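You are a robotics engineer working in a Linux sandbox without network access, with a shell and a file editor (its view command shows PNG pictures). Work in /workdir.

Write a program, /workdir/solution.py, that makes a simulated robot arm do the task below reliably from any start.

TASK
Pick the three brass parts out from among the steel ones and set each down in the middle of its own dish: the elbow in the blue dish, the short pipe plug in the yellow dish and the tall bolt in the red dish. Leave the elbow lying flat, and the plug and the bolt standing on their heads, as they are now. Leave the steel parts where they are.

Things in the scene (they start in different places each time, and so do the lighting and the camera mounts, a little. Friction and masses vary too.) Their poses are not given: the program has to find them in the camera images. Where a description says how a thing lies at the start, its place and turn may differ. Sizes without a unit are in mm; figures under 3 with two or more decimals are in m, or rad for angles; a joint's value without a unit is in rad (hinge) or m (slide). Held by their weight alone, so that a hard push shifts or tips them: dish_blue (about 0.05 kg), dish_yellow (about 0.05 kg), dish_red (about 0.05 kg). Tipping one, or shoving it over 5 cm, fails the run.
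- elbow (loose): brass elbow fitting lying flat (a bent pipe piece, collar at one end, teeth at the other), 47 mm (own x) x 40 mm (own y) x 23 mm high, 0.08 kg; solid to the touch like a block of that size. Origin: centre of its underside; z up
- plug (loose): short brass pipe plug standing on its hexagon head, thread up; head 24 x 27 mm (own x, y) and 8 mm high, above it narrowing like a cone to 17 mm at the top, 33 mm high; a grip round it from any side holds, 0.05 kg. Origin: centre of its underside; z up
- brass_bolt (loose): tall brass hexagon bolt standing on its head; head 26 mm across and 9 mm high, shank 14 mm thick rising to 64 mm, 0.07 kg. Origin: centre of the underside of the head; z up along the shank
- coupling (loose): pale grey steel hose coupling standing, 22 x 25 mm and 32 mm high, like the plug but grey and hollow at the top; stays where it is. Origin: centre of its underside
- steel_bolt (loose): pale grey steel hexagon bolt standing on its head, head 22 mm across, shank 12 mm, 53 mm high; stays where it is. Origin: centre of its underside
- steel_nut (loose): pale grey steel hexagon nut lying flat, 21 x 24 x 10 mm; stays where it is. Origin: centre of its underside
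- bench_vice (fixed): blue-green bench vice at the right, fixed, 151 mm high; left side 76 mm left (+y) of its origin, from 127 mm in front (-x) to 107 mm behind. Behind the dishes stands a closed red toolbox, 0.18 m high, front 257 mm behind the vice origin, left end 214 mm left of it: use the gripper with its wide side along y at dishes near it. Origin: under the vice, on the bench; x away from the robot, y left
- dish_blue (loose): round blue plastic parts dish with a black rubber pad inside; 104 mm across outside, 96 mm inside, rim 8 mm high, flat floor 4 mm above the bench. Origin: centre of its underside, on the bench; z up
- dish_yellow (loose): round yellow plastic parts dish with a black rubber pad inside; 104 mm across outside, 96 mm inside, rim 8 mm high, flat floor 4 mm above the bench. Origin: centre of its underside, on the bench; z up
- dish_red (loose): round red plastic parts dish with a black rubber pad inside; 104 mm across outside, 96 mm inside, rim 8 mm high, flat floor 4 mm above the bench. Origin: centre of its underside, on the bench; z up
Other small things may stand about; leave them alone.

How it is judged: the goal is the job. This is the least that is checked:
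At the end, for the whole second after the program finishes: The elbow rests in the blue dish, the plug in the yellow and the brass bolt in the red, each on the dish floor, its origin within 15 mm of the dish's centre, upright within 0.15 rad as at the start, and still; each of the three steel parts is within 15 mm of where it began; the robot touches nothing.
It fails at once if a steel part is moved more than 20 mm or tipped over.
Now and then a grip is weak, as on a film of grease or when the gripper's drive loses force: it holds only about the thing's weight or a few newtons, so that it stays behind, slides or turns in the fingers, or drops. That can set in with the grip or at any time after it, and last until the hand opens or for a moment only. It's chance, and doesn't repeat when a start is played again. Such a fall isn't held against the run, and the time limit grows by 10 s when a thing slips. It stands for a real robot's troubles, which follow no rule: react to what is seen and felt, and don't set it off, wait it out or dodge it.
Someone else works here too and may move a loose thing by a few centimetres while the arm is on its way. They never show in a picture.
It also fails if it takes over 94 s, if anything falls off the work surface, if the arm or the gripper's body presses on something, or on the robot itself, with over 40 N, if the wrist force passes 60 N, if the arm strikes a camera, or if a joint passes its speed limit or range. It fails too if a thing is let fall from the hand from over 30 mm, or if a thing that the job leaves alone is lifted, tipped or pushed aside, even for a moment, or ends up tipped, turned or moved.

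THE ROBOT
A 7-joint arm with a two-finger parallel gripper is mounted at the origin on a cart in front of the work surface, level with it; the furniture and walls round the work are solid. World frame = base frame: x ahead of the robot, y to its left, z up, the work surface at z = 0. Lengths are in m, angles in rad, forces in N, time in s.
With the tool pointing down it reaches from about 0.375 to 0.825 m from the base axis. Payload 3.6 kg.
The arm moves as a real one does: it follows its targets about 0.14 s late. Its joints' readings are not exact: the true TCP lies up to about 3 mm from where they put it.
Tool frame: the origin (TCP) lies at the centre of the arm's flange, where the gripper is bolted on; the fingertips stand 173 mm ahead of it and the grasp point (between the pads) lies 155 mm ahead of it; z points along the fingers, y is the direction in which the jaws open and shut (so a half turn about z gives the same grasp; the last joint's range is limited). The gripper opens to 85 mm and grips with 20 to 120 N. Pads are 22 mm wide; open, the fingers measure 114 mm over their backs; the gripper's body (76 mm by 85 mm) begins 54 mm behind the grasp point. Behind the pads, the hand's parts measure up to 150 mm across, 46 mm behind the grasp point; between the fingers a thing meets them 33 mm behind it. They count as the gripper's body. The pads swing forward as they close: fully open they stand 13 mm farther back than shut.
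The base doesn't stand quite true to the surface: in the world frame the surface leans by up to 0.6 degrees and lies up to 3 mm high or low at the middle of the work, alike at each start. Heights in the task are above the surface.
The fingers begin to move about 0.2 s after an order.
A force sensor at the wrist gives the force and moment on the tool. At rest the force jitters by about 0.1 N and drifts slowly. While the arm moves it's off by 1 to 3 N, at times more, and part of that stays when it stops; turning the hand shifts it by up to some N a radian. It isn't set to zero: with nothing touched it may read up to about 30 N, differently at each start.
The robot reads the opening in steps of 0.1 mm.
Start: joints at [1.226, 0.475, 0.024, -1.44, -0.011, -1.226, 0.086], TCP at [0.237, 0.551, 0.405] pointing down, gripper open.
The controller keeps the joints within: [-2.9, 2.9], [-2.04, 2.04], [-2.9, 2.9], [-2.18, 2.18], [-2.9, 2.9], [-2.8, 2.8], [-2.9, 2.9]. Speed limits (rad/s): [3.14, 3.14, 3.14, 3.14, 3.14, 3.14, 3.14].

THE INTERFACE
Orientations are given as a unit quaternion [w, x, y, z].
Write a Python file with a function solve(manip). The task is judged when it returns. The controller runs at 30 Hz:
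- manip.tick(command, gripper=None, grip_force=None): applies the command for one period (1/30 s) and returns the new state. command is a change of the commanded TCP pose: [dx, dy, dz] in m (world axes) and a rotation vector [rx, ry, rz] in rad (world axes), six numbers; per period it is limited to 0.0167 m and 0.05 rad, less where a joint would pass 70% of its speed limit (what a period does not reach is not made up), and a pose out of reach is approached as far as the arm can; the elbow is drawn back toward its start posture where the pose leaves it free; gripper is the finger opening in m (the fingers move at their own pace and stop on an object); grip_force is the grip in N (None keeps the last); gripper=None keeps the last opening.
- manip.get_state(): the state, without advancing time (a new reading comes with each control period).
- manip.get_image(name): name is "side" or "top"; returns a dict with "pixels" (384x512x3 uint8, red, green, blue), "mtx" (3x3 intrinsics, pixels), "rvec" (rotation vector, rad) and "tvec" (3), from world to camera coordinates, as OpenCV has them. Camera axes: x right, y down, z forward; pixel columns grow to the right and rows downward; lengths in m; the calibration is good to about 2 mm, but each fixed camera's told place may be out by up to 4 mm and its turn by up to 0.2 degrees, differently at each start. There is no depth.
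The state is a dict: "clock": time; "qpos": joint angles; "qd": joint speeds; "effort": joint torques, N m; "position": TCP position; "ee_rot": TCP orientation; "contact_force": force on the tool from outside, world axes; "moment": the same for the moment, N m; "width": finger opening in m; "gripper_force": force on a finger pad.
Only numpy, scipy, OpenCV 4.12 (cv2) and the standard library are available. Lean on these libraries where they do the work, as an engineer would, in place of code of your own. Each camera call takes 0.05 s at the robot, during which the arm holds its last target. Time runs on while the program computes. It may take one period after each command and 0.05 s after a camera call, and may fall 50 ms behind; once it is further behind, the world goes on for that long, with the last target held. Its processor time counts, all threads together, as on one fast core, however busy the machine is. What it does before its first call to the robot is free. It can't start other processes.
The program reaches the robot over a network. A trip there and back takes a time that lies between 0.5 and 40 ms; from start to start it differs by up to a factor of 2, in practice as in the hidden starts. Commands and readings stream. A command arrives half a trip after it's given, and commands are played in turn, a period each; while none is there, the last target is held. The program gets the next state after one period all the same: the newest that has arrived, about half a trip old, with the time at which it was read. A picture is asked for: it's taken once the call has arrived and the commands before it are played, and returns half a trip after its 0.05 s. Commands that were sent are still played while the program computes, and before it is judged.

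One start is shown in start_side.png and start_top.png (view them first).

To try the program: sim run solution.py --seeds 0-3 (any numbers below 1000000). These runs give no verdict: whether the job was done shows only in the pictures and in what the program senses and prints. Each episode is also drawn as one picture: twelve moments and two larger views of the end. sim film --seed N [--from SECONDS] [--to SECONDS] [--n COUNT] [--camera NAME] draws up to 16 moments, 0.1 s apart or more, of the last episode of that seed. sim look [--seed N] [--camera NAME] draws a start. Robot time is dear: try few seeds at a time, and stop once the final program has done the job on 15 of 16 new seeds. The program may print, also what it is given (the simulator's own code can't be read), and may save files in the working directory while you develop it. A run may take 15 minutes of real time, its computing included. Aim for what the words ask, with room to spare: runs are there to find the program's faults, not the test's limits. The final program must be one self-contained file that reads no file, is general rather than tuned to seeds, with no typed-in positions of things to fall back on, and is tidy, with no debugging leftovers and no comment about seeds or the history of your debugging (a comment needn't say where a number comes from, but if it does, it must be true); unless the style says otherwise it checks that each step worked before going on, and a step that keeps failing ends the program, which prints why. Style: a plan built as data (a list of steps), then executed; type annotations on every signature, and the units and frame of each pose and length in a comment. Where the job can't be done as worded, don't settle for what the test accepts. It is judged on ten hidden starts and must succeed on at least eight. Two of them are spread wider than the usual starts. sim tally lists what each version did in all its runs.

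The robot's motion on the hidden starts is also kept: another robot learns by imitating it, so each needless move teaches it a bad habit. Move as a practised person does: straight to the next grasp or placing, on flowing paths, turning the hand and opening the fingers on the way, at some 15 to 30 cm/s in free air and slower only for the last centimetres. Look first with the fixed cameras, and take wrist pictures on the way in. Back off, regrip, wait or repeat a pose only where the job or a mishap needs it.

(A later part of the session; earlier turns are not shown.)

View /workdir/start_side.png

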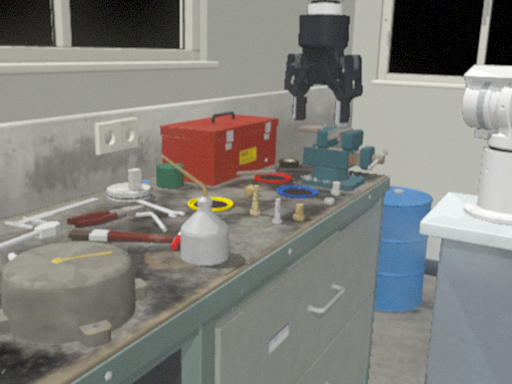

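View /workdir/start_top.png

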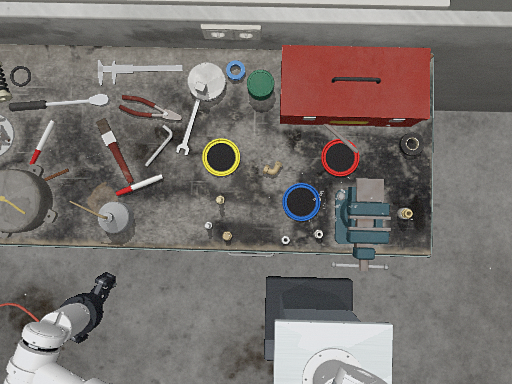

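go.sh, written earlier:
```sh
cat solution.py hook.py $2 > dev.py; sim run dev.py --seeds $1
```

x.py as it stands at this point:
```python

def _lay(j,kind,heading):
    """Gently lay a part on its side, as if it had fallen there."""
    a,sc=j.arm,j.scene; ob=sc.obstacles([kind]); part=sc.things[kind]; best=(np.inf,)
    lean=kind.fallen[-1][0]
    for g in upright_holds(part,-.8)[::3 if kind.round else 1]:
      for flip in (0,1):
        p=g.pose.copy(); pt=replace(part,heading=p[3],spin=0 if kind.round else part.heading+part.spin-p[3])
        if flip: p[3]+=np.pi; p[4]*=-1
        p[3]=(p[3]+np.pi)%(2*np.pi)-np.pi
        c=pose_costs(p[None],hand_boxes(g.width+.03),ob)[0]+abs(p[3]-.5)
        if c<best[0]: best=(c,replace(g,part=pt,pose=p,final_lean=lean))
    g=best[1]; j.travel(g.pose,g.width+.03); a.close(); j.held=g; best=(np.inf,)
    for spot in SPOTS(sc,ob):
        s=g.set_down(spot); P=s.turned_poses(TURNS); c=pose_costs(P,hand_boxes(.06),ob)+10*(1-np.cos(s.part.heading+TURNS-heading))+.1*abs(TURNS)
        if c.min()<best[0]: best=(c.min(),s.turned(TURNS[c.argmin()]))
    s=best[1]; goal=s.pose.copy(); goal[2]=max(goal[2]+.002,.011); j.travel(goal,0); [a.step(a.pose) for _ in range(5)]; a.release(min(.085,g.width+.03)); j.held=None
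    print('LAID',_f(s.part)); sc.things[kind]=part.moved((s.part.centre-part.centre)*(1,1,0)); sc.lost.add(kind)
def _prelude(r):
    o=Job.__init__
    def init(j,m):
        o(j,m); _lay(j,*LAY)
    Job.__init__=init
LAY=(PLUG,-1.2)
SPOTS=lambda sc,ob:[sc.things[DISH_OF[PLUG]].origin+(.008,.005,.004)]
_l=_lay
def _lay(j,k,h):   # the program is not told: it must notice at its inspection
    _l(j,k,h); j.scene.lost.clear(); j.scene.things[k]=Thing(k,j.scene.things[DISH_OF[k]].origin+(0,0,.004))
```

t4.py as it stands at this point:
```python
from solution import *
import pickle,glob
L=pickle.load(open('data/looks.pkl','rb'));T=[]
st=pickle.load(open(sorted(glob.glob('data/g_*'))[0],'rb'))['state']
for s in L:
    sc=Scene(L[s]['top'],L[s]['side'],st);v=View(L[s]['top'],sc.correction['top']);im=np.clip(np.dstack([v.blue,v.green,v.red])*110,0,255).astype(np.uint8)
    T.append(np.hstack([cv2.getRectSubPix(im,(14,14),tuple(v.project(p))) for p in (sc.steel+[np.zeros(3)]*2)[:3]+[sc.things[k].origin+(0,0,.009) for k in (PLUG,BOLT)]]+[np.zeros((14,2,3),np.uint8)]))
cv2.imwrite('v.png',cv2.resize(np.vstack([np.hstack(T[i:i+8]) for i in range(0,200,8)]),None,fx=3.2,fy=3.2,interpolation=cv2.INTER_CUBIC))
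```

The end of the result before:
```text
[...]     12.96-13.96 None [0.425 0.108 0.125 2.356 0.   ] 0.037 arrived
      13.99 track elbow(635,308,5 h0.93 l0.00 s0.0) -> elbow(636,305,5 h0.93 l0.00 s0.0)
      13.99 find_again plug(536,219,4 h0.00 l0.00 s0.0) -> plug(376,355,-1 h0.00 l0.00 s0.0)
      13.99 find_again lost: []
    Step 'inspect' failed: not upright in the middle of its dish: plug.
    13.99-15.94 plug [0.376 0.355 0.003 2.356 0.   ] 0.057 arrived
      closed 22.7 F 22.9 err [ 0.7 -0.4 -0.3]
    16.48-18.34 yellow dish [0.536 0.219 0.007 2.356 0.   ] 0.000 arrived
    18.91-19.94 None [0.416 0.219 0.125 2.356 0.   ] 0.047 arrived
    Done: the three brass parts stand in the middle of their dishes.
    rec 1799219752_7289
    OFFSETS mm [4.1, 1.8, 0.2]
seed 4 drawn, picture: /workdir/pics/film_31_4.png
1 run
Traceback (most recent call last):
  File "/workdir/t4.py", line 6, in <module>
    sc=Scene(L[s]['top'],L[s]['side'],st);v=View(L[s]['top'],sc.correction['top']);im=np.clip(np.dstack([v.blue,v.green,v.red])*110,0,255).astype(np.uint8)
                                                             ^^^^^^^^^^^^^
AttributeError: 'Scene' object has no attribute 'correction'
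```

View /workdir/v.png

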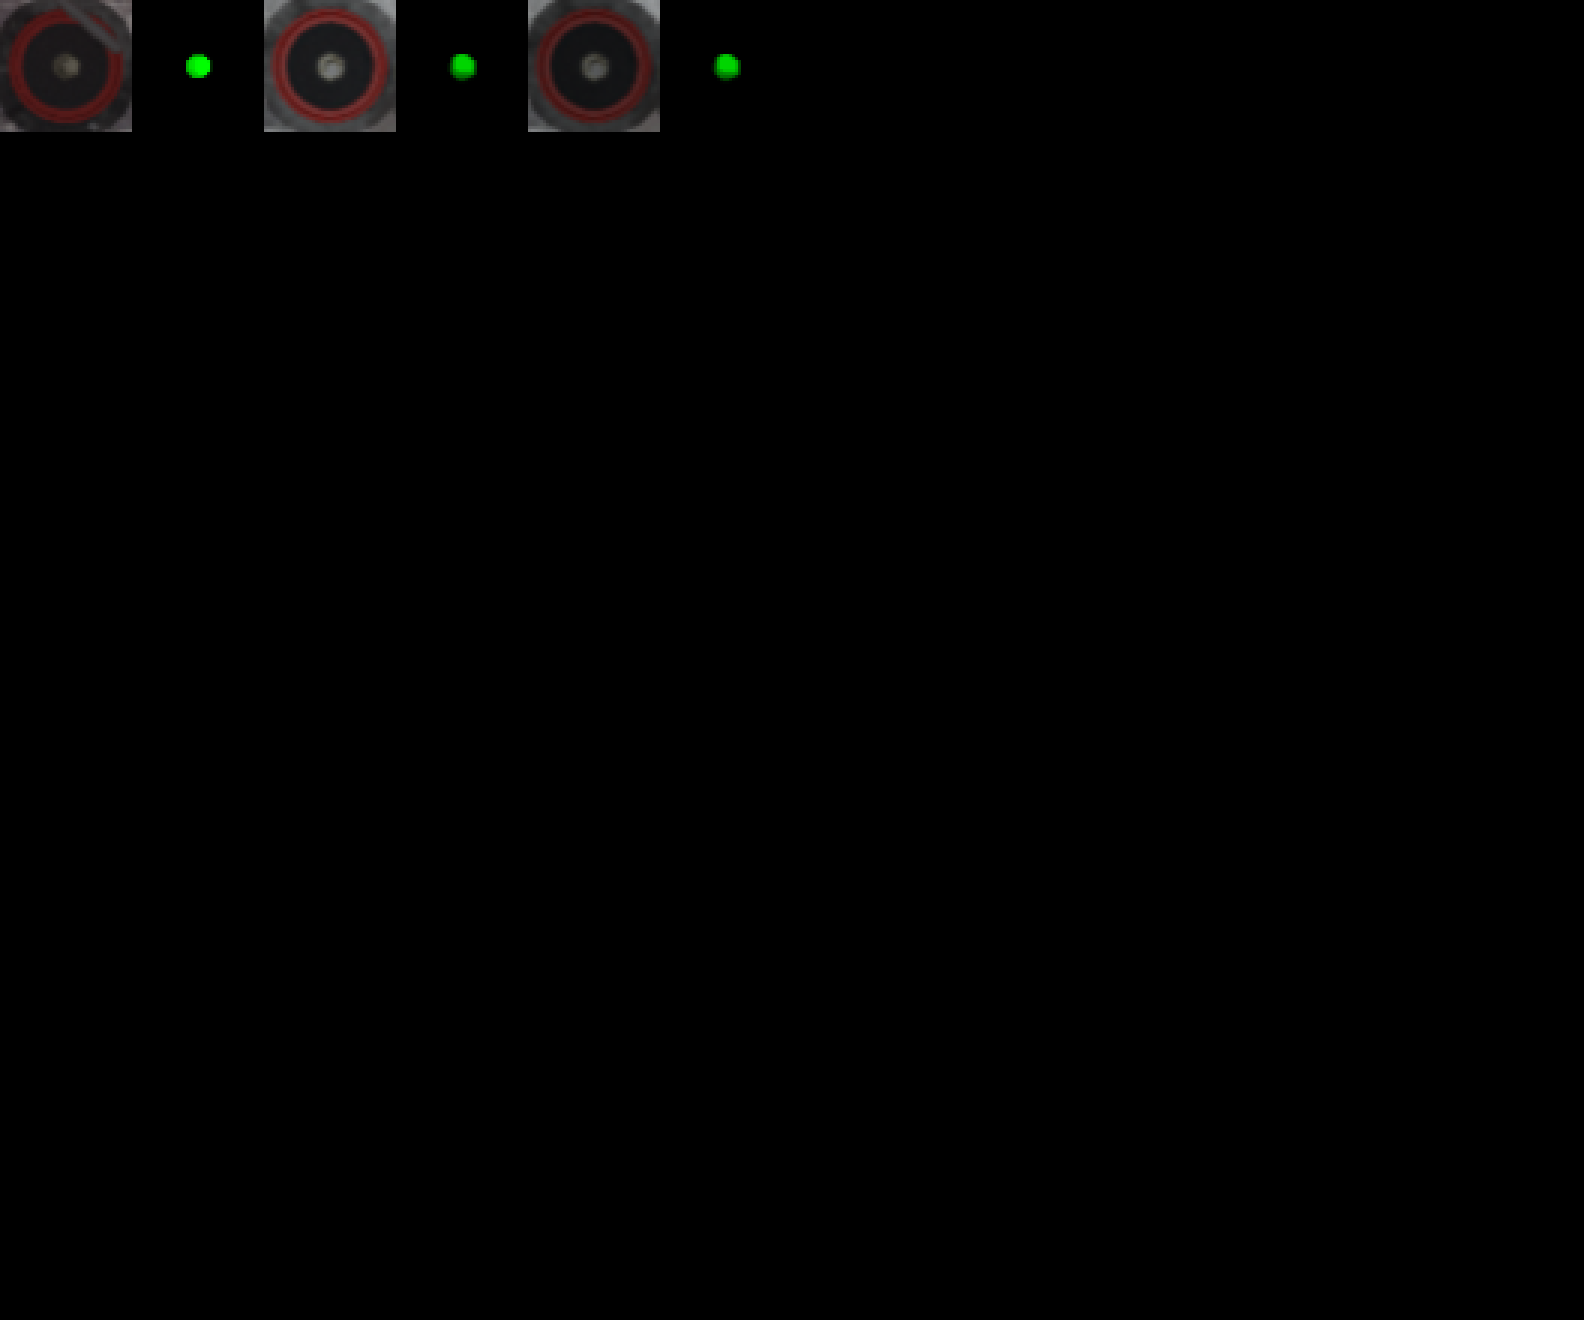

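```bash
cd /workdir; sed -i 's/a.close(); j.held=g; best/g=replace(g,width=a.close()); j.held=g; best/' x.py; sh go.sh 4 x.py; sed -i "s/sc.correction\['top'\]/sc.first['top'].correction/" t4.py; python3 t4.py
```

View /workdir/v.png

```text
seed 4: ran (31.59 s, 0.17 s of it while the program computed)
  peaks (forces smoothed over 0.04 s; joint_speed as a share of its limit): {'wrist_N': 11.93, 'joint_speed': 0.51}
  printed:
    steel 3 elbow(461,388,-0 h0.93 l0.00 s0.0) plug(376,356,-1 h0.00 l0.00 s0.0) brass bolt(522,348,0 h0.00 l0.00 s0.0)
    0.00-2.30 None [0.376 0.356 0.011 2.356 0.8  ] 0.055 arrived
      closed 21.6 F 20.2 err [ 0.2 -0.6 -0.2]
    2.80-8.33 None [ 0.544  0.219  0.018 -1.571 -0.92 ] 0.000 arrived
    LAID plug(544,208,18 h1.57 l1.72 s0.0)
    8.80-11.47 elbow [ 0.461  0.388  0.004 -0.638  0.   ] 0.079 arrived
      closed 46.6 F 21.5 err [ 1.7 -1.  -0.2]
      12.84 track plug(536,219,4 h0.00 l0.00 s0.0) -> plug(549,220,4 h0.00 l0.00 s0.0)
    11.97-13.78 blue dish [ 0.636  0.307  0.009 -0.638  0.   ] 0.000 arrived
    14.34-15.76 brass bolt [ 0.522  0.348  0.021 -0.524  0.   ] 0.046 arrived
      closed 13.0 F 22.7 err [ 2.7 -1.8 -0. ]
    16.26-18.32 red dish [ 0.546  0.078  0.025 -0.524  0.   ] 0.000 arrived
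    18.93-19.93 None [ 0.426  0.108  0.125 -0.524  0.   ] 0.037 arrived
      19.96 track elbow(635,308,5 h0.93 l0.00 s0.0) -> elbow(637,305,5 h0.93 l0.00 s0.0)
      19.96 find_again plug(549,220,4 h0.00 l0.00 s0.0) -> plug(549,209,18 h1.63 l1.72 s0.0)
    Step 'inspect' failed: not upright in the middle of its dish: plug.
    19.96-22.18 plug [ 0.549  0.219  0.013 -1.511 -0.65 ] 0.057 arrived
      closed 24.4 F 19.4 err [ 1.5  0.7 -1.4]
    22.68-27.00 yellow dish [0.535 0.215 0.018 1.369 1.07 ] 0.000 arrived
    27.73-29.90 None [0.415 0.125 0.125 1.369 0.   ] 0.048 arrived
      29.93 find_again plug(536,219,4 h4.51 l0.00 s0.0) -> plug(536,217,4 h0.00 l0.00 s0.0)
      29.93 find_again lost: []
    29.93-30.07 None [0.415 0.125 0.125 1.369 0.   ] 0.048 arrived
    Done: the three brass parts stand in the middle of their dishes.
    rec 1799219831_7330
    OFFSETS mm [3.0, 1.8, 1.4]
seed 4 drawn, picture: /workdir/pics/film_32_4.png
1 run
```

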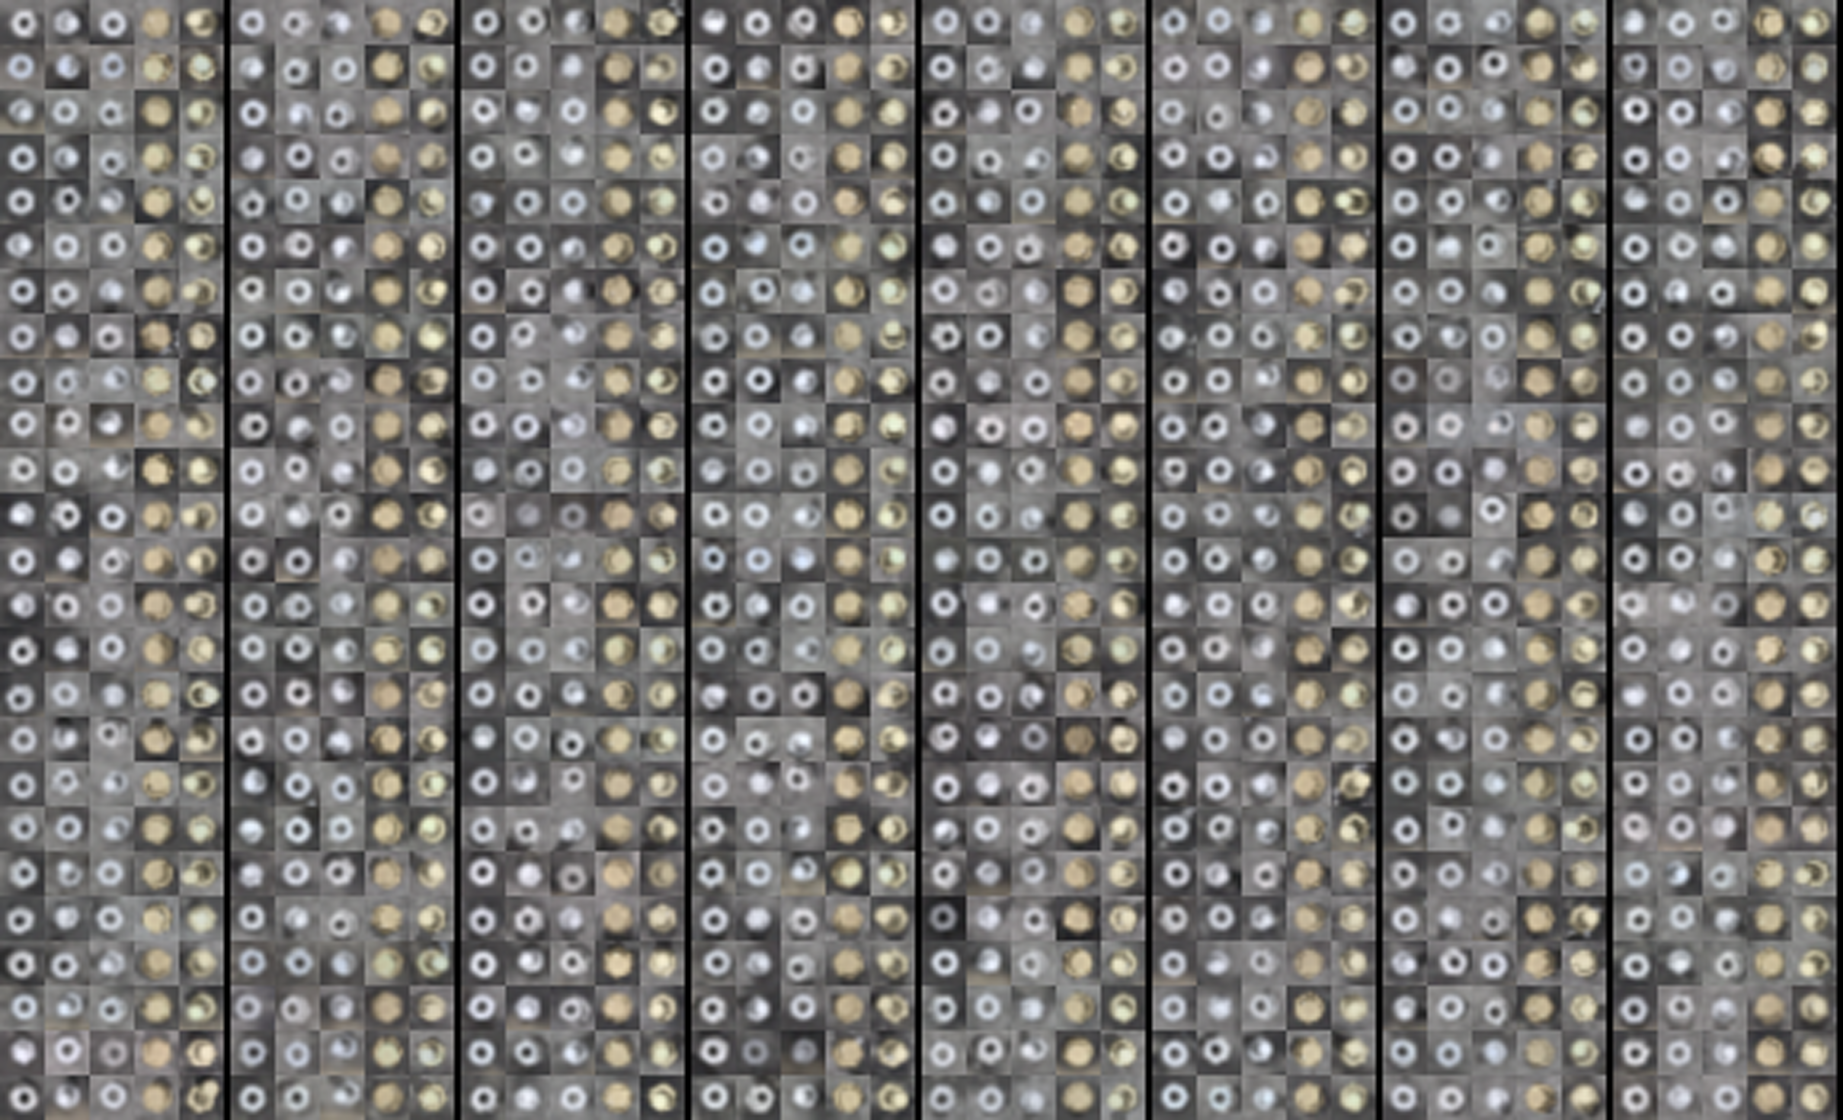

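```bash
cd /workdir && wc -l solution.py && sed -n 1,480p solution.py
```

```bash
cd /workdir && sed -n 480,930p solution.py
```

```bash
cd /workdir && sed -n 930,1400p solution.py
```

```text
1360 solution.py
"""Sort the three brass parts into their dishes, using the two fixed cameras.

Lengths are in m, angles in rad, forces in N and times in s. Positions are in the world
frame (x ahead, y left, z up) unless a comment names another frame; "px" means pixels.

A hand pose is the array [x, y, z, yaw, tilt]: the world position of the point between the
shut fingertips, the turn about the vertical (0: jaws open along y) and the lean about the
jaw axis (0: fingers straight down; positive: the wrist leans toward the yaw direction).
"""
from collections import Counter, deque
from dataclasses import dataclass, replace
from functools import cached_property
from itertools import permutations, product
from typing import Any, Callable, Iterable, Iterator, Optional, Sequence

import cv2
import numpy as np
from scipy.spatial.transform import Rotation

Array = np.ndarray


class StepFailed(Exception):
    """A step did not have the result it should have had."""


def ramp(value: Array, low: float, high: float) -> Array:
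    """0 at `low`, 1 at `high`, linear between and constant beyond."""
    return np.clip((value - low) / (high - low), 0.0, 1.0)


def distance(a: Array, b: Array) -> float:
    """Horizontal distance (m) between two world positions."""
    return float(np.hypot(a[0] - b[0], a[1] - b[1]))


# ---------------------------------------------------------------- the things

DISH_RADIUS, DISH_PAD_RADIUS = 0.052, 0.040  # m, from the dish's centre
DISH_FLOOR, DISH_RIM = 0.004, 0.008  # m, above the bench
# Boxes (low corner, high corner): m, world axes, from the vice's origin.
FIXTURES = np.array([[(-0.127, -0.076, 0), (-0.105, 0.076, 0.110)],  # the vice's handle
                     [(-0.072, -0.064, 0), (0.082, 0.064, 0.055)],  # its foot
                     [(-0.105, -0.050, 0), (0.085, 0.050, 0.151)],  # its body and jaws
                     [(0.085, -0.035, 0), (0.107, 0.035, 0.151)],  # its anvil
                     [(0.252, -0.200, 0), (0.430, 0.216, 0.180)]])  # the toolbox
TOOLBOX_CORNER = np.array([0.257, 0.214, 0.0])  # m, front left, from the vice's origin


def bench_height(xy: Array) -> float:
    """World z (m) of the bench at a world position: a plane measured by touch."""
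    return float(-0.0005 + 0.0063 * (xy[0] - 0.48) + 0.003 * (xy[1] - 0.235))


def rod(start: Sequence[float], end: Sequence[float], radius: float) -> Array:
    """Corner points (m) of a cylinder whose ends and radius are given in mm."""
    ends = np.array([start, end], float)
    across = np.linalg.svd(ends[1:] - ends[:1])[2][1:]
    angles = np.arange(12) * np.pi / 6
    circle = radius * np.c_[np.cos(angles), np.sin(angles)] @ across
    return (ends[:, None] + circle).reshape(-1, 3) / 1000


def dish_ring() -> Array:
    """The coloured ring of a dish as convex pieces (m, the dish's own frame)."""
    section = [(DISH_PAD_RADIUS, DISH_FLOOR), (DISH_RADIUS - 0.004, DISH_RIM),
               (DISH_RADIUS, DISH_RIM), (DISH_RADIUS, 0.0)]
    angles = np.linspace(0, 2 * np.pi, 21)
    return np.array([[(r * np.cos(a), r * np.sin(a), z) for a in pair for r, z in section]
                     for pair in zip(angles, angles[1:])])


@dataclass(frozen=True, eq=False)
class Kind:
    """What is known of a thing beforehand. Lengths: m, in the thing's own frame."""
    name: str
    colour: str
    pieces: Array  # convex pieces, (piece, point, xyz)
    widths: tuple[float, float] = (0.0, 0.0)  # between the pads: along own y, along own x
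    round: bool = True  # looks and grips alike from every side
    tip_height: float = 0.0  # own z of the fingertips when it is gripped upright
    fallen_grip: float = 0.0  # own z of the pads' nearest corner when it is gripped lying
    fallen: tuple[tuple[float, float], ...] = ()  # (lean, spin) of its other resting poses

    @property
    def height(self) -> float:
        """Its extent (m) along its own z."""
        return float(self.pieces[..., 2].max())


ELBOW = Kind(
    "elbow", "brass",
    np.array([rod((-10.5, 20, 11.5), (-10.5, 9, 11.5), 12),
              rod((-10.5, 9, 11.5), (-10.5, -2, 11.5), 8),
              rod((-10.5, 1, 11.5), (-7, -8.5, 11.5), 8),
              rod((-8.5, -7, 11.5), (1, -10.5, 11.5), 8),
              rod((-2, -10.5, 11.5), (12, -10.5, 11.5), 8),
              rod((12, -10.5, 11.5), (23.5, -10.5, 11.5), 10)]),
    widths=(0.040, 0.047), round=False, tip_height=0.004, fallen_grip=0.002,
    fallen=((np.pi, 0.0), *((np.pi / 2, k * np.pi / 2) for k in range(4))))
PLUG = Kind(
    "plug", "brass",
    np.array([rod((0, 0, 0), (0, 0, 9), 13), rod((0, 0, 9), (0, 0, 33), 9)]),
    widths=(0.025, 0.025), tip_height=0.0035, fallen_grip=0.001, fallen=((1.72, 0.0),))
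BOLT = Kind(
    "brass bolt", "brass",
    np.array([rod((0, 0, 0), (0, 0, 9), 12.5), rod((0, 0, 9), (0, 0, 64), 7)]),
    widths=(0.014, 0.014), tip_height=0.021, fallen_grip=0.015, fallen=((1.66, 0.0),))
DISH_OF = {part: Kind(f"{colour} dish", colour, dish_ring())
           for part, colour in ((ELBOW, "blue"), (PLUG, "yellow"), (BOLT, "red"))}
PARTS, DISHES = tuple(DISH_OF), tuple(DISH_OF.values())


@dataclass(frozen=True, eq=False)
class Thing:
    """A thing at a pose; its rotation is Rz(heading) Ry(lean) Rz(spin), in rad."""
    kind: Kind
    origin: Array  # m, world frame
    heading: float = 0.0
    lean: float = 0.0
    spin: float = 0.0

    @cached_property
    def axes(self) -> Array:
        """Rotation matrix from its own frame to the world."""
        return Rotation.from_euler("ZYZ", [self.heading, self.lean, self.spin]).as_matrix()

    @cached_property
    def pieces(self) -> Array:
        """Its convex pieces (m, world frame)."""
        return self.kind.pieces @ self.axes.T + self.origin

    @property
    def centre(self) -> Array:
        """The middle of its own z axis (m, world frame)."""
        return self.origin + self.axes[:, 2] * self.kind.height / 2

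    def moved(self, shift: Array) -> "Thing":
        """The thing displaced by `shift` (m, world axes)."""
        return replace(self, origin=self.origin + shift)

    def resting_on(self, floor: float) -> "Thing":
        """The thing with its lowest point at world z = `floor` (m)."""
        lowest = self.pieces[..., 2].min() if self.lean else self.origin[2]
        return self.moved(np.array([0.0, 0.0, floor - lowest]))


# ---------------------------------------------------------------- pictures

# Corners (m, world frame) of the space ahead of the robot that is searched.
SEARCH_SPACE = np.array(list(product((0.31, 0.78), (-0.16, 0.68), (0.0, 0.10))))


@dataclass(frozen=True)
class Match:
    """Where a thing's outline fits a colour mask best."""
    thing: Thing
    slide: Array  # px, from where it was expected
    area: float  # px, of the outline
    cover: float  # share of the outline that the mask fills there
    cover_before: float  # the same where it was expected

    @property
    def score(self) -> float:
        """Pixels explained less pixels wrongly covered."""
        return self.area * (2 * self.cover - 1)

    def likeness(self, blob: Array) -> float:
        """Dice overlap (0 to 1) of the outline and the patch of pixels that it was fitted to."""
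        return 2 * self.cover * self.area / (self.area + len(blob))


class View:
    """A picture cropped to the search space and balanced so that the bench is grey, value 1."""

    def __init__(self, image: dict, correction: Array, grey: Optional[Array] = None) -> None:
        """`correction` (px) is added to every projection; `grey` is the bench's colour."""
        self.rotation = cv2.Rodrigues(np.asarray(image["rvec"], float))[0]
        self.eye = -self.rotation.T @ np.ravel(image["tvec"])  # m, world frame
        self.lens = np.array(image["mtx"], float)
        corners = self.project(SEARCH_SPACE).clip(0).astype(int)
        (left, top), (right, bottom) = corners.min(0), corners.max(0)
        self.lens[:2, 2] += correction - (left, top)
        pixels = image["pixels"][top:bottom, left:right].astype(np.float32)
        if grey is None:
            sample = pixels[::4, ::4].reshape(-1, 3)
            grey = np.median(sample[np.ptp(sample, axis=1) <= 0.35 * sample.max(1)], axis=0)
        self.correction, self.grey = correction, grey
        self.red, self.green, self.blue = cv2.split(cv2.GaussianBlur(pixels / grey, (0, 0), 0.6))
        self.masks: dict[str, Array] = {}

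    def project(self, points: Array) -> Array:
        """Pixels (column, row) of world points (m)."""
        rays = (points - self.eye) @ (self.lens @ self.rotation).T
        return rays[..., :2] / rays[..., 2:]

    def locate(self, pixels: Array, height: float) -> Array:
        """World points (m) at z = `height` (m) that show at these pixels."""
        rays = np.insert(pixels, 2, 1.0, axis=-1) @ np.linalg.inv(self.lens @ self.rotation).T
        return self.eye + rays * (height - self.eye[2]) / rays[..., 2:]

    def mask(self, colour: str) -> Array:
        """How surely (0 to 1) each pixel has the colour."""
        if colour not in self.masks:
            self.masks[colour] = self.classify(colour).astype(np.float32)
        return self.masks[colour]

    def classify(self, colour: str) -> Array:
        """The colour rules behind `mask`."""
        red, green, blue = self.red, self.green, self.blue
        if colour == "red":
            return ramp((red - np.maximum(green, blue)) / (red + 0.2), 0.2, 0.5)
        if colour == "blue":
            return ramp(blue - red, 0.2, 0.8) * ramp(blue - green, 0.1, 0.25)
        if colour == "yellow":
            return ramp(np.minimum(red, green) - blue, 0.4, 0.7)
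        relief = cv2.morphologyEx(green, cv2.MORPH_TOPHAT, np.ones((13, 13)))
        if colour == "bright":
            return ramp(green, 1.45, 1.65) * ramp(relief, 0.25, 0.45)
        if colour == "brass from above":  # with its white glare, without the dishes' rings and pads
            ring = self.mask("yellow") > 0.5
            ring |= np.minimum(red, green) - blue > 0.3 * green + 0.03
            off_ring = cv2.dilate(ring.astype(np.uint8), None) == 0
            contrast = relief / (green + 0.01)
            off_pad = np.maximum(ramp(green, 0.68, 0.82), ramp(contrast, 0.15, 0.3))
            brass = self.mask("brass") * off_ring * off_pad
            glare = np.maximum(ramp(green, 1.6, 1.8), ramp(contrast, 0.55, 0.65))
            glare *= cv2.dilate(cv2.medianBlur(brass, 3), np.ones((7, 7))) * off_ring
            return solid(cv2.medianBlur(np.maximum(brass, glare), 3))
        warmth = np.maximum((red + green) / 2 - blue, 0)
        warmth *= ramp((red - green) / (np.abs(red - blue) + 0.03), 0.75, 0.55)
        warmth *= 1.6 / cv2.dilate(green, np.ones((7, 7))).clip(0.8, 1.6)  # makes up for shade
        # The top-hat takes out colour casts and the long, worn front edge of the bench.
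        warmth = cv2.morphologyEx(warmth, cv2.MORPH_TOPHAT, np.ones((1, 41)))
        return ramp(warmth, 0.06, 0.17)

    def prominence(self, pixels: Array) -> Array:
        """How many times brighter than its surroundings a nut-sized disc at each pixel is."""
        angles = np.arange(20) * np.pi / 10
        circle = np.c_[np.cos(angles), np.sin(angles)]
        rings = [(pixels[:, None] + radius * circle).astype(np.float32) for radius in (2.8, 6.0)]
        inner, outer = (cv2.remap(self.green, ring, None, cv2.INTER_LINEAR,
                                  borderMode=cv2.BORDER_REPLICATE) for ring in rings)
        return np.percentile(inner, 30, axis=1) / (np.percentile(outer, 85, axis=1) + 0.02)

    def outline(self, thing: Thing) -> tuple[Array, Array]:
        """The thing's anti-aliased silhouette, and the pixel of its top left corner."""
        pixels = self.project(thing.pieces)
        corner = np.floor(pixels.min((0, 1))) - 1
        size = (np.ceil(pixels.max((0, 1))) - corner + 2).astype(int)
        fine = np.zeros(4 * size[::-1], np.float32)
        for piece in np.rint(((pixels - corner) * 4 + 1.5) * 16).astype(np.int32):
            cv2.fillConvexPoly(fine, cv2.convexHull(piece), 1.0, shift=4)
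        return cv2.resize(fine, tuple(size), interpolation=cv2.INTER_AREA), corner

    def without(self, mask: Array, things: Iterable[Thing], margin: int = 1) -> Array:
        """The mask with the things, and `margin` px round them, blanked out."""
        covered = np.zeros(mask.shape, np.uint8)
        for thing in things:
            for piece in np.rint(self.project(thing.pieces) * 16).astype(np.int32):
                cv2.fillConvexPoly(covered, cv2.convexHull(piece), 1, shift=4)
        return mask * (cv2.dilate(covered, None, iterations=margin) == 0)

    def match(self, mask: Array, thing: Thing, reach: float) -> Match:
        """Slide the thing over the bench, by up to about `reach` (m), to fit the mask."""
        patch, corner = self.outline(thing)
        centre = self.project(thing.centre)
        steps = self.project(thing.centre + reach * np.eye(3)[:2]) - centre
        margin = np.ceil(np.linalg.norm(steps, axis=0)).astype(int) + 1
        size = np.array(patch.shape[::-1]) + 2 * margin
        window = cv2.warpAffine(mask, np.c_[np.eye(2), margin - corner], tuple(size))
        cover = cv2.matchTemplate(window, patch, cv2.TM_CCORR) / patch.sum()
        smooth = cv2.GaussianBlur(cover, (0, 0), 0.7, borderType=cv2.BORDER_REPLICATE)
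        column, row = np.add(cv2.minMaxLoc(smooth[1:-1, 1:-1])[3], 1)
        slide = np.array([column + peak_offset(smooth[row, column - 1:column + 2]),
                          row + peak_offset(smooth[row - 1:row + 2, column])]) - margin
        shift = self.locate(centre + slide, thing.centre[2]) - thing.centre
        return Match(thing.moved(shift), slide, float(patch.sum()), float(cover[row, column]),
                     float(cover[margin[1], margin[0]]))

    def fit(self, mask: Array, thing: Thing, reach: float) -> Match:
        """Like `match`, but also turn the thing about the vertical."""
        def turned(base: Thing, angle: float) -> Thing:
            other = replace(base, heading=base.heading + angle)
            return other.moved(base.centre - other.centre)

        if thing.kind.round and not thing.lean:
            return self.match(mask, self.match(mask, thing, reach).thing, 0.004)
        rough = max((self.match(mask, turned(thing, angle), reach)
                     for angle in np.arange(20) * np.pi / 10), key=lambda m: m.cover).thing
        angles = np.linspace(-0.3, 0.3, 9)
        covers = [self.match(mask, turned(rough, angle), 0.004).cover for angle in angles]
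        fine = np.linspace(-0.3, 0.3, 61)
        best = fine[np.polyval(np.polyfit(angles, covers, 4), fine).argmax()]
        return self.match(mask, turned(rough, best), 0.004)


def peak_offset(values: Array) -> float:
    """Offset (px) from the middle one of three samples to the top of their parabola."""
    bend = max(2 * values[1] - values[0] - values[2], 1e-6)
    return float(np.clip((values[2] - values[0]) / (2 * bend), -0.5, 0.5))


def blobs(mask: Array, least: int) -> list[Array]:
    """The pixels (column, row) of each connected patch of at least `least` px."""
    _, labels, stats, _ = cv2.connectedComponentsWithStats((mask > 0.5).astype(np.uint8))
    return [np.argwhere(labels[y:y + h, x:x + w] == label)[:, ::-1] + (float(x), float(y))
            for label, (x, y, w, h, area) in enumerate(stats) if label and area >= least]


def solid(mask: Array) -> Array:
    """The mask with small holes filled, and specks and thin lines removed."""
    disc = cv2.getStructuringElement(cv2.MORPH_ELLIPSE, (5, 5))
    return cv2.morphologyEx(cv2.morphologyEx(mask, cv2.MORPH_CLOSE, disc), cv2.MORPH_OPEN, None)


# ---------------------------------------------------------------- the robot's shape

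FINGER_LENGTH = 0.173  # m, from the TCP to the shut fingertips along tool z
PAD_HALF_WIDTH = 0.011  # m, along tool x
FULL_OPENING = 0.085  # m
SHOULDER_HEIGHT, UPPER_ARM, FOREARM, WRIST_LENGTH = 0.248, 0.489, 0.396, 0.143  # m
WRIST_OFFSET = 0.046  # m, to the right of the upper arm's plane
# Centre of the open finger's outer end as the top camera sees it at the start (m, tool frame).
FINGER_MARK = np.array([0.0010, 0.0606, 0.1150])


def hand_axes(pose: Array) -> Array:
    """Rotation matrices from the tool frame to the world for hand poses."""
    return Rotation.from_euler("ZY", pose[..., 3:]).as_matrix() * (1, -1, -1)


def pad_setback(opening: float) -> float:
    """How far (m, along tool z) the pads stand behind their shut place at an opening (m)."""
    return 0.013 * (opening / FULL_OPENING) ** 3


def hand_boxes(opening: float) -> Array:
    """Boxes (low corner, high corner) round the hand: m, tool axes, from the shut fingertips."""
    half, back = opening / 2, pad_setback(opening)
    slabs = [(PAD_HALF_WIDTH, half + 0.0145, back / 2, back + 0.038),  # half x, half y, from, to
             (0.018, half + 0.024, back + 0.038, back + 0.046),
             (0.020, half + 0.034, back + 0.046, 0.072),
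             (0.020, 0.063 + 0.012 * opening / FULL_OPENING, 0.072, 0.115),
             (0.039, 0.043, 0.072, 0.270),
             (0.085, 0.085, 0.270, 0.360)]
    return np.array([[(-x, -y, -far), (x, y, -near)] for x, y, near, far in slabs])


def open_hand_boxes(opening: float) -> Array:
    """Like `hand_boxes`, but with the `opening` (m) between the fingers left free."""
    hand = hand_boxes(opening)
    left, right = hand[:3].copy(), hand[:3].copy()
    left[:, 1, 1], right[:, 0, 1] = -opening / 2, opening / 2
    return np.vstack([left, right, hand[3:]])


def box_gap(points: Array, box: Array) -> Array:
    """Signed distances (m) from points to a box given in the same frame."""
    beyond = np.maximum(box[0] - points, points - box[1])
    return np.linalg.norm(np.maximum(beyond, 0), axis=-1) + np.minimum(beyond.max(-1), 0)


def arm_posture(poses: Array) -> tuple[Array, Array, Array]:
    """Elbow and wrist (m, world frame) for hand poses, and whether each is well within reach."""
    axes = hand_axes(poses)
    wrist = poses[:, :3] - axes[..., 2] * (FINGER_LENGTH + WRIST_LENGTH)
    out = np.sqrt(np.maximum((wrist[:, :2] ** 2).sum(1) - WRIST_OFFSET ** 2, 1e-6))
    up = wrist[:, 2] - SHOULDER_HEIGHT
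    swing = np.arctan2(wrist[:, 1], wrist[:, 0]) + np.arctan2(WRIST_OFFSET, out)
    bend = np.arccos(np.clip((out ** 2 + up ** 2 - UPPER_ARM ** 2 - FOREARM ** 2)
                             / (2 * UPPER_ARM * FOREARM), -1, 1))
    stoop = np.arctan2(out, up) - np.arctan2(FOREARM * np.sin(bend),
                                             UPPER_ARM + FOREARM * np.cos(bend))
    elbow = Rotation.from_euler("ZY", np.c_[swing, stoop]).apply([0, 0, UPPER_ARM])
    forearm = Rotation.from_euler("ZY", np.c_[swing, stoop + bend]).as_matrix()
    local = forearm.transpose(0, 2, 1) @ axes
    joint5 = np.arctan2(local[:, 1, 2], local[:, 0, 2])
    joint6 = np.arccos(local[:, 2, 2].clip(-1, 1))
    joint7 = np.arctan2(-local[:, 2, 1], local[:, 2, 0])
    joint7 += 2 * np.pi * np.round((swing - poses[:, 3] - joint7) / (2 * np.pi))
    easy = ((0.4 < bend) & (bend < 2.17) & (np.abs(joint5) < 1.9)
            & (0.35 < joint6) & (joint6 < 2.2) & (np.abs(joint7) < 2.6))
    return elbow + (0, 0, SHOULDER_HEIGHT), wrist, easy


def sight_gap(eye: Array, poses: Array, spots: Array) -> Array:
    """How far (m, on the bench) each spot lies outside what the arm hides from a camera above.

    `eye` and `spots` are world positions (m); the result is indexed (hand pose, spot).
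    """
    elbow, wrist, _ = arm_posture(poses)
    left = np.cross((0, 0, 1), wrist - elbow)
    left /= np.linalg.norm(left, axis=1, keepdims=True)
    palm = poses[:, :3] + 0.25 * (wrist - poses[:, :3])
    motor = wrist + 0.075 * left + 0.03 * (elbow - wrist)
    links = [(poses[:, :3], palm, 0.045), (palm, palm, 0.070), (palm, wrist, 0.048),
             (wrist, motor, 0.050), (wrist + 0.05 * left, elbow, 0.062)]  # radii, m
    gaps = []
    for start, end, radius in links:
        centres = np.linspace(start, end, 8)[:, :, None]
        scale = eye[2] / (eye[2] - centres[..., 2])
        shadows = eye[:2] + (centres[..., :2] - eye[:2]) * scale[..., None]
        gaps.append(np.linalg.norm(shadows - spots[:, :2], axis=-1) - radius * scale)
    return np.min(gaps, axis=(0, 1))


# ---------------------------------------------------------------- the scene

GOOD_COVER, FAIR_COVER = 0.85, 0.6  # shares of a part's outline that show as brass
CENTRED = 0.009  # m, from a dish's centre: a part seen farther out is set down again
AMPLE_ROOM = 0.025  # m, round the hand
STEEL_SPHERES = ((0.006, 0.013), (0.020, 0.013), (0.032, 0.010), (0.047, 0.008))  # z, radius; m


def colour_of(kind: Kind, camera: str) -> str:
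    """The name of the mask in which a camera shows the thing."""
    return "brass from above" if kind in PARTS and camera == "top" else kind.colour


def finger_offset(image: dict, state: dict) -> Array:
    """The top camera's calibration error (px), from where it shows the open hand's finger."""
    tool = Rotation.from_quat(np.roll(state["ee_rot"], -1))
    points = state["position"] + tool.apply([FINGER_MARK, FINGER_MARK + (0, 0.01, 0)])
    told, beyond = cv2.projectPoints(points, image["rvec"], image["tvec"], image["mtx"],
                                     None)[0][:, 0]
    outward = (beyond - told) / np.linalg.norm(beyond - told)
    # A 30 px square round the mark, in quarter pixels, its columns running outward.
    basis = np.array([outward, (-outward[1], outward[0])]).T / 4
    grey = cv2.warpAffine(image["pixels"].mean(2), np.c_[basis, told - basis @ (60, 60)],
                          (121, 121), flags=cv2.INTER_LINEAR | cv2.WARP_INVERSE_MAP)
    dark = (grey < np.percentile(grey, (15, 70)).mean()).astype(np.float32)
    fingers = blobs(cv2.morphologyEx(dark, cv2.MORPH_CLOSE, np.ones((13, 13))), 2000)
    if len(fingers) != 1:
        return np.zeros(2)
    end = fingers[0][fingers[0][:, 0] > np.sort(fingers[0][:, 0])[-150] - 40]
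    offset = basis @ (end.mean(0) - 60)
    return offset if np.linalg.norm(offset) < 5 else np.zeros(2)


class Scene:
    """What stands where on the bench, kept up to date from the pictures."""

    def __init__(self, top_image: dict, side_image: dict, state: dict) -> None:
        """Survey the bench from the first two pictures, taken with the arm out of the way."""
        top = View(top_image, finger_offset(top_image, state))
        self.eye = top.eye  # m, world frame
        self.things: dict[Kind, Thing] = {}
        self.lost: set[Kind] = set()  # parts that are only roughly where `things` has them
        self.fixtures = self.find_fixtures(top)  # boxes, m, world frame
        self.find_dishes(top)
        side = View(side_image, self.align(View(side_image, np.zeros(2))))
        self.find_parts(top, side)
        self.clutter = self.find_clutter(top)  # spheres (x, y, z, radius), m, world frame
        self.steel = self.find_steel(top, expected=3)  # m, world frame
        self.first = {"top": top, "side": side}
        hulls = [replace(thing, kind=replace(kind, pieces=kind.pieces.reshape(1, -1, 3)))
                 for kind, thing in self.things.items()]
        # Pixels that have a thing's colour without belonging to it.
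        self.backdrop = {
            (camera, kind):
                cv2.dilate(view.without(view.mask(colour_of(kind, camera)), hulls, 3), None) > 0.4
            for camera, view in self.first.items() for kind in self.things}
        # Where (m, world frame) the side camera put each thing when both cameras last saw it.
        self.side_places = {kind: self.match_from_side(side, kind).thing.origin
                            for kind in self.things}
        self.side_alarms: Counter = Counter()

    def view(self, camera: str, image: dict) -> View:
        """A new picture, calibrated and balanced like the first from that camera."""
        return View(image, self.first[camera].correction, self.first[camera].grey)

    @staticmethod
    def find_fixtures(top: View) -> Array:
        """The vice and the toolbox, placed by the toolbox's front left corner."""
        red = cv2.morphologyEx(top.mask("red"), cv2.MORPH_OPEN, np.ones((11, 11)))
        found = blobs(red, 600)
        if not found:
            raise StepFailed("the toolbox is not in the picture")
        points = top.locate(max(found, key=len), 0.0)
```

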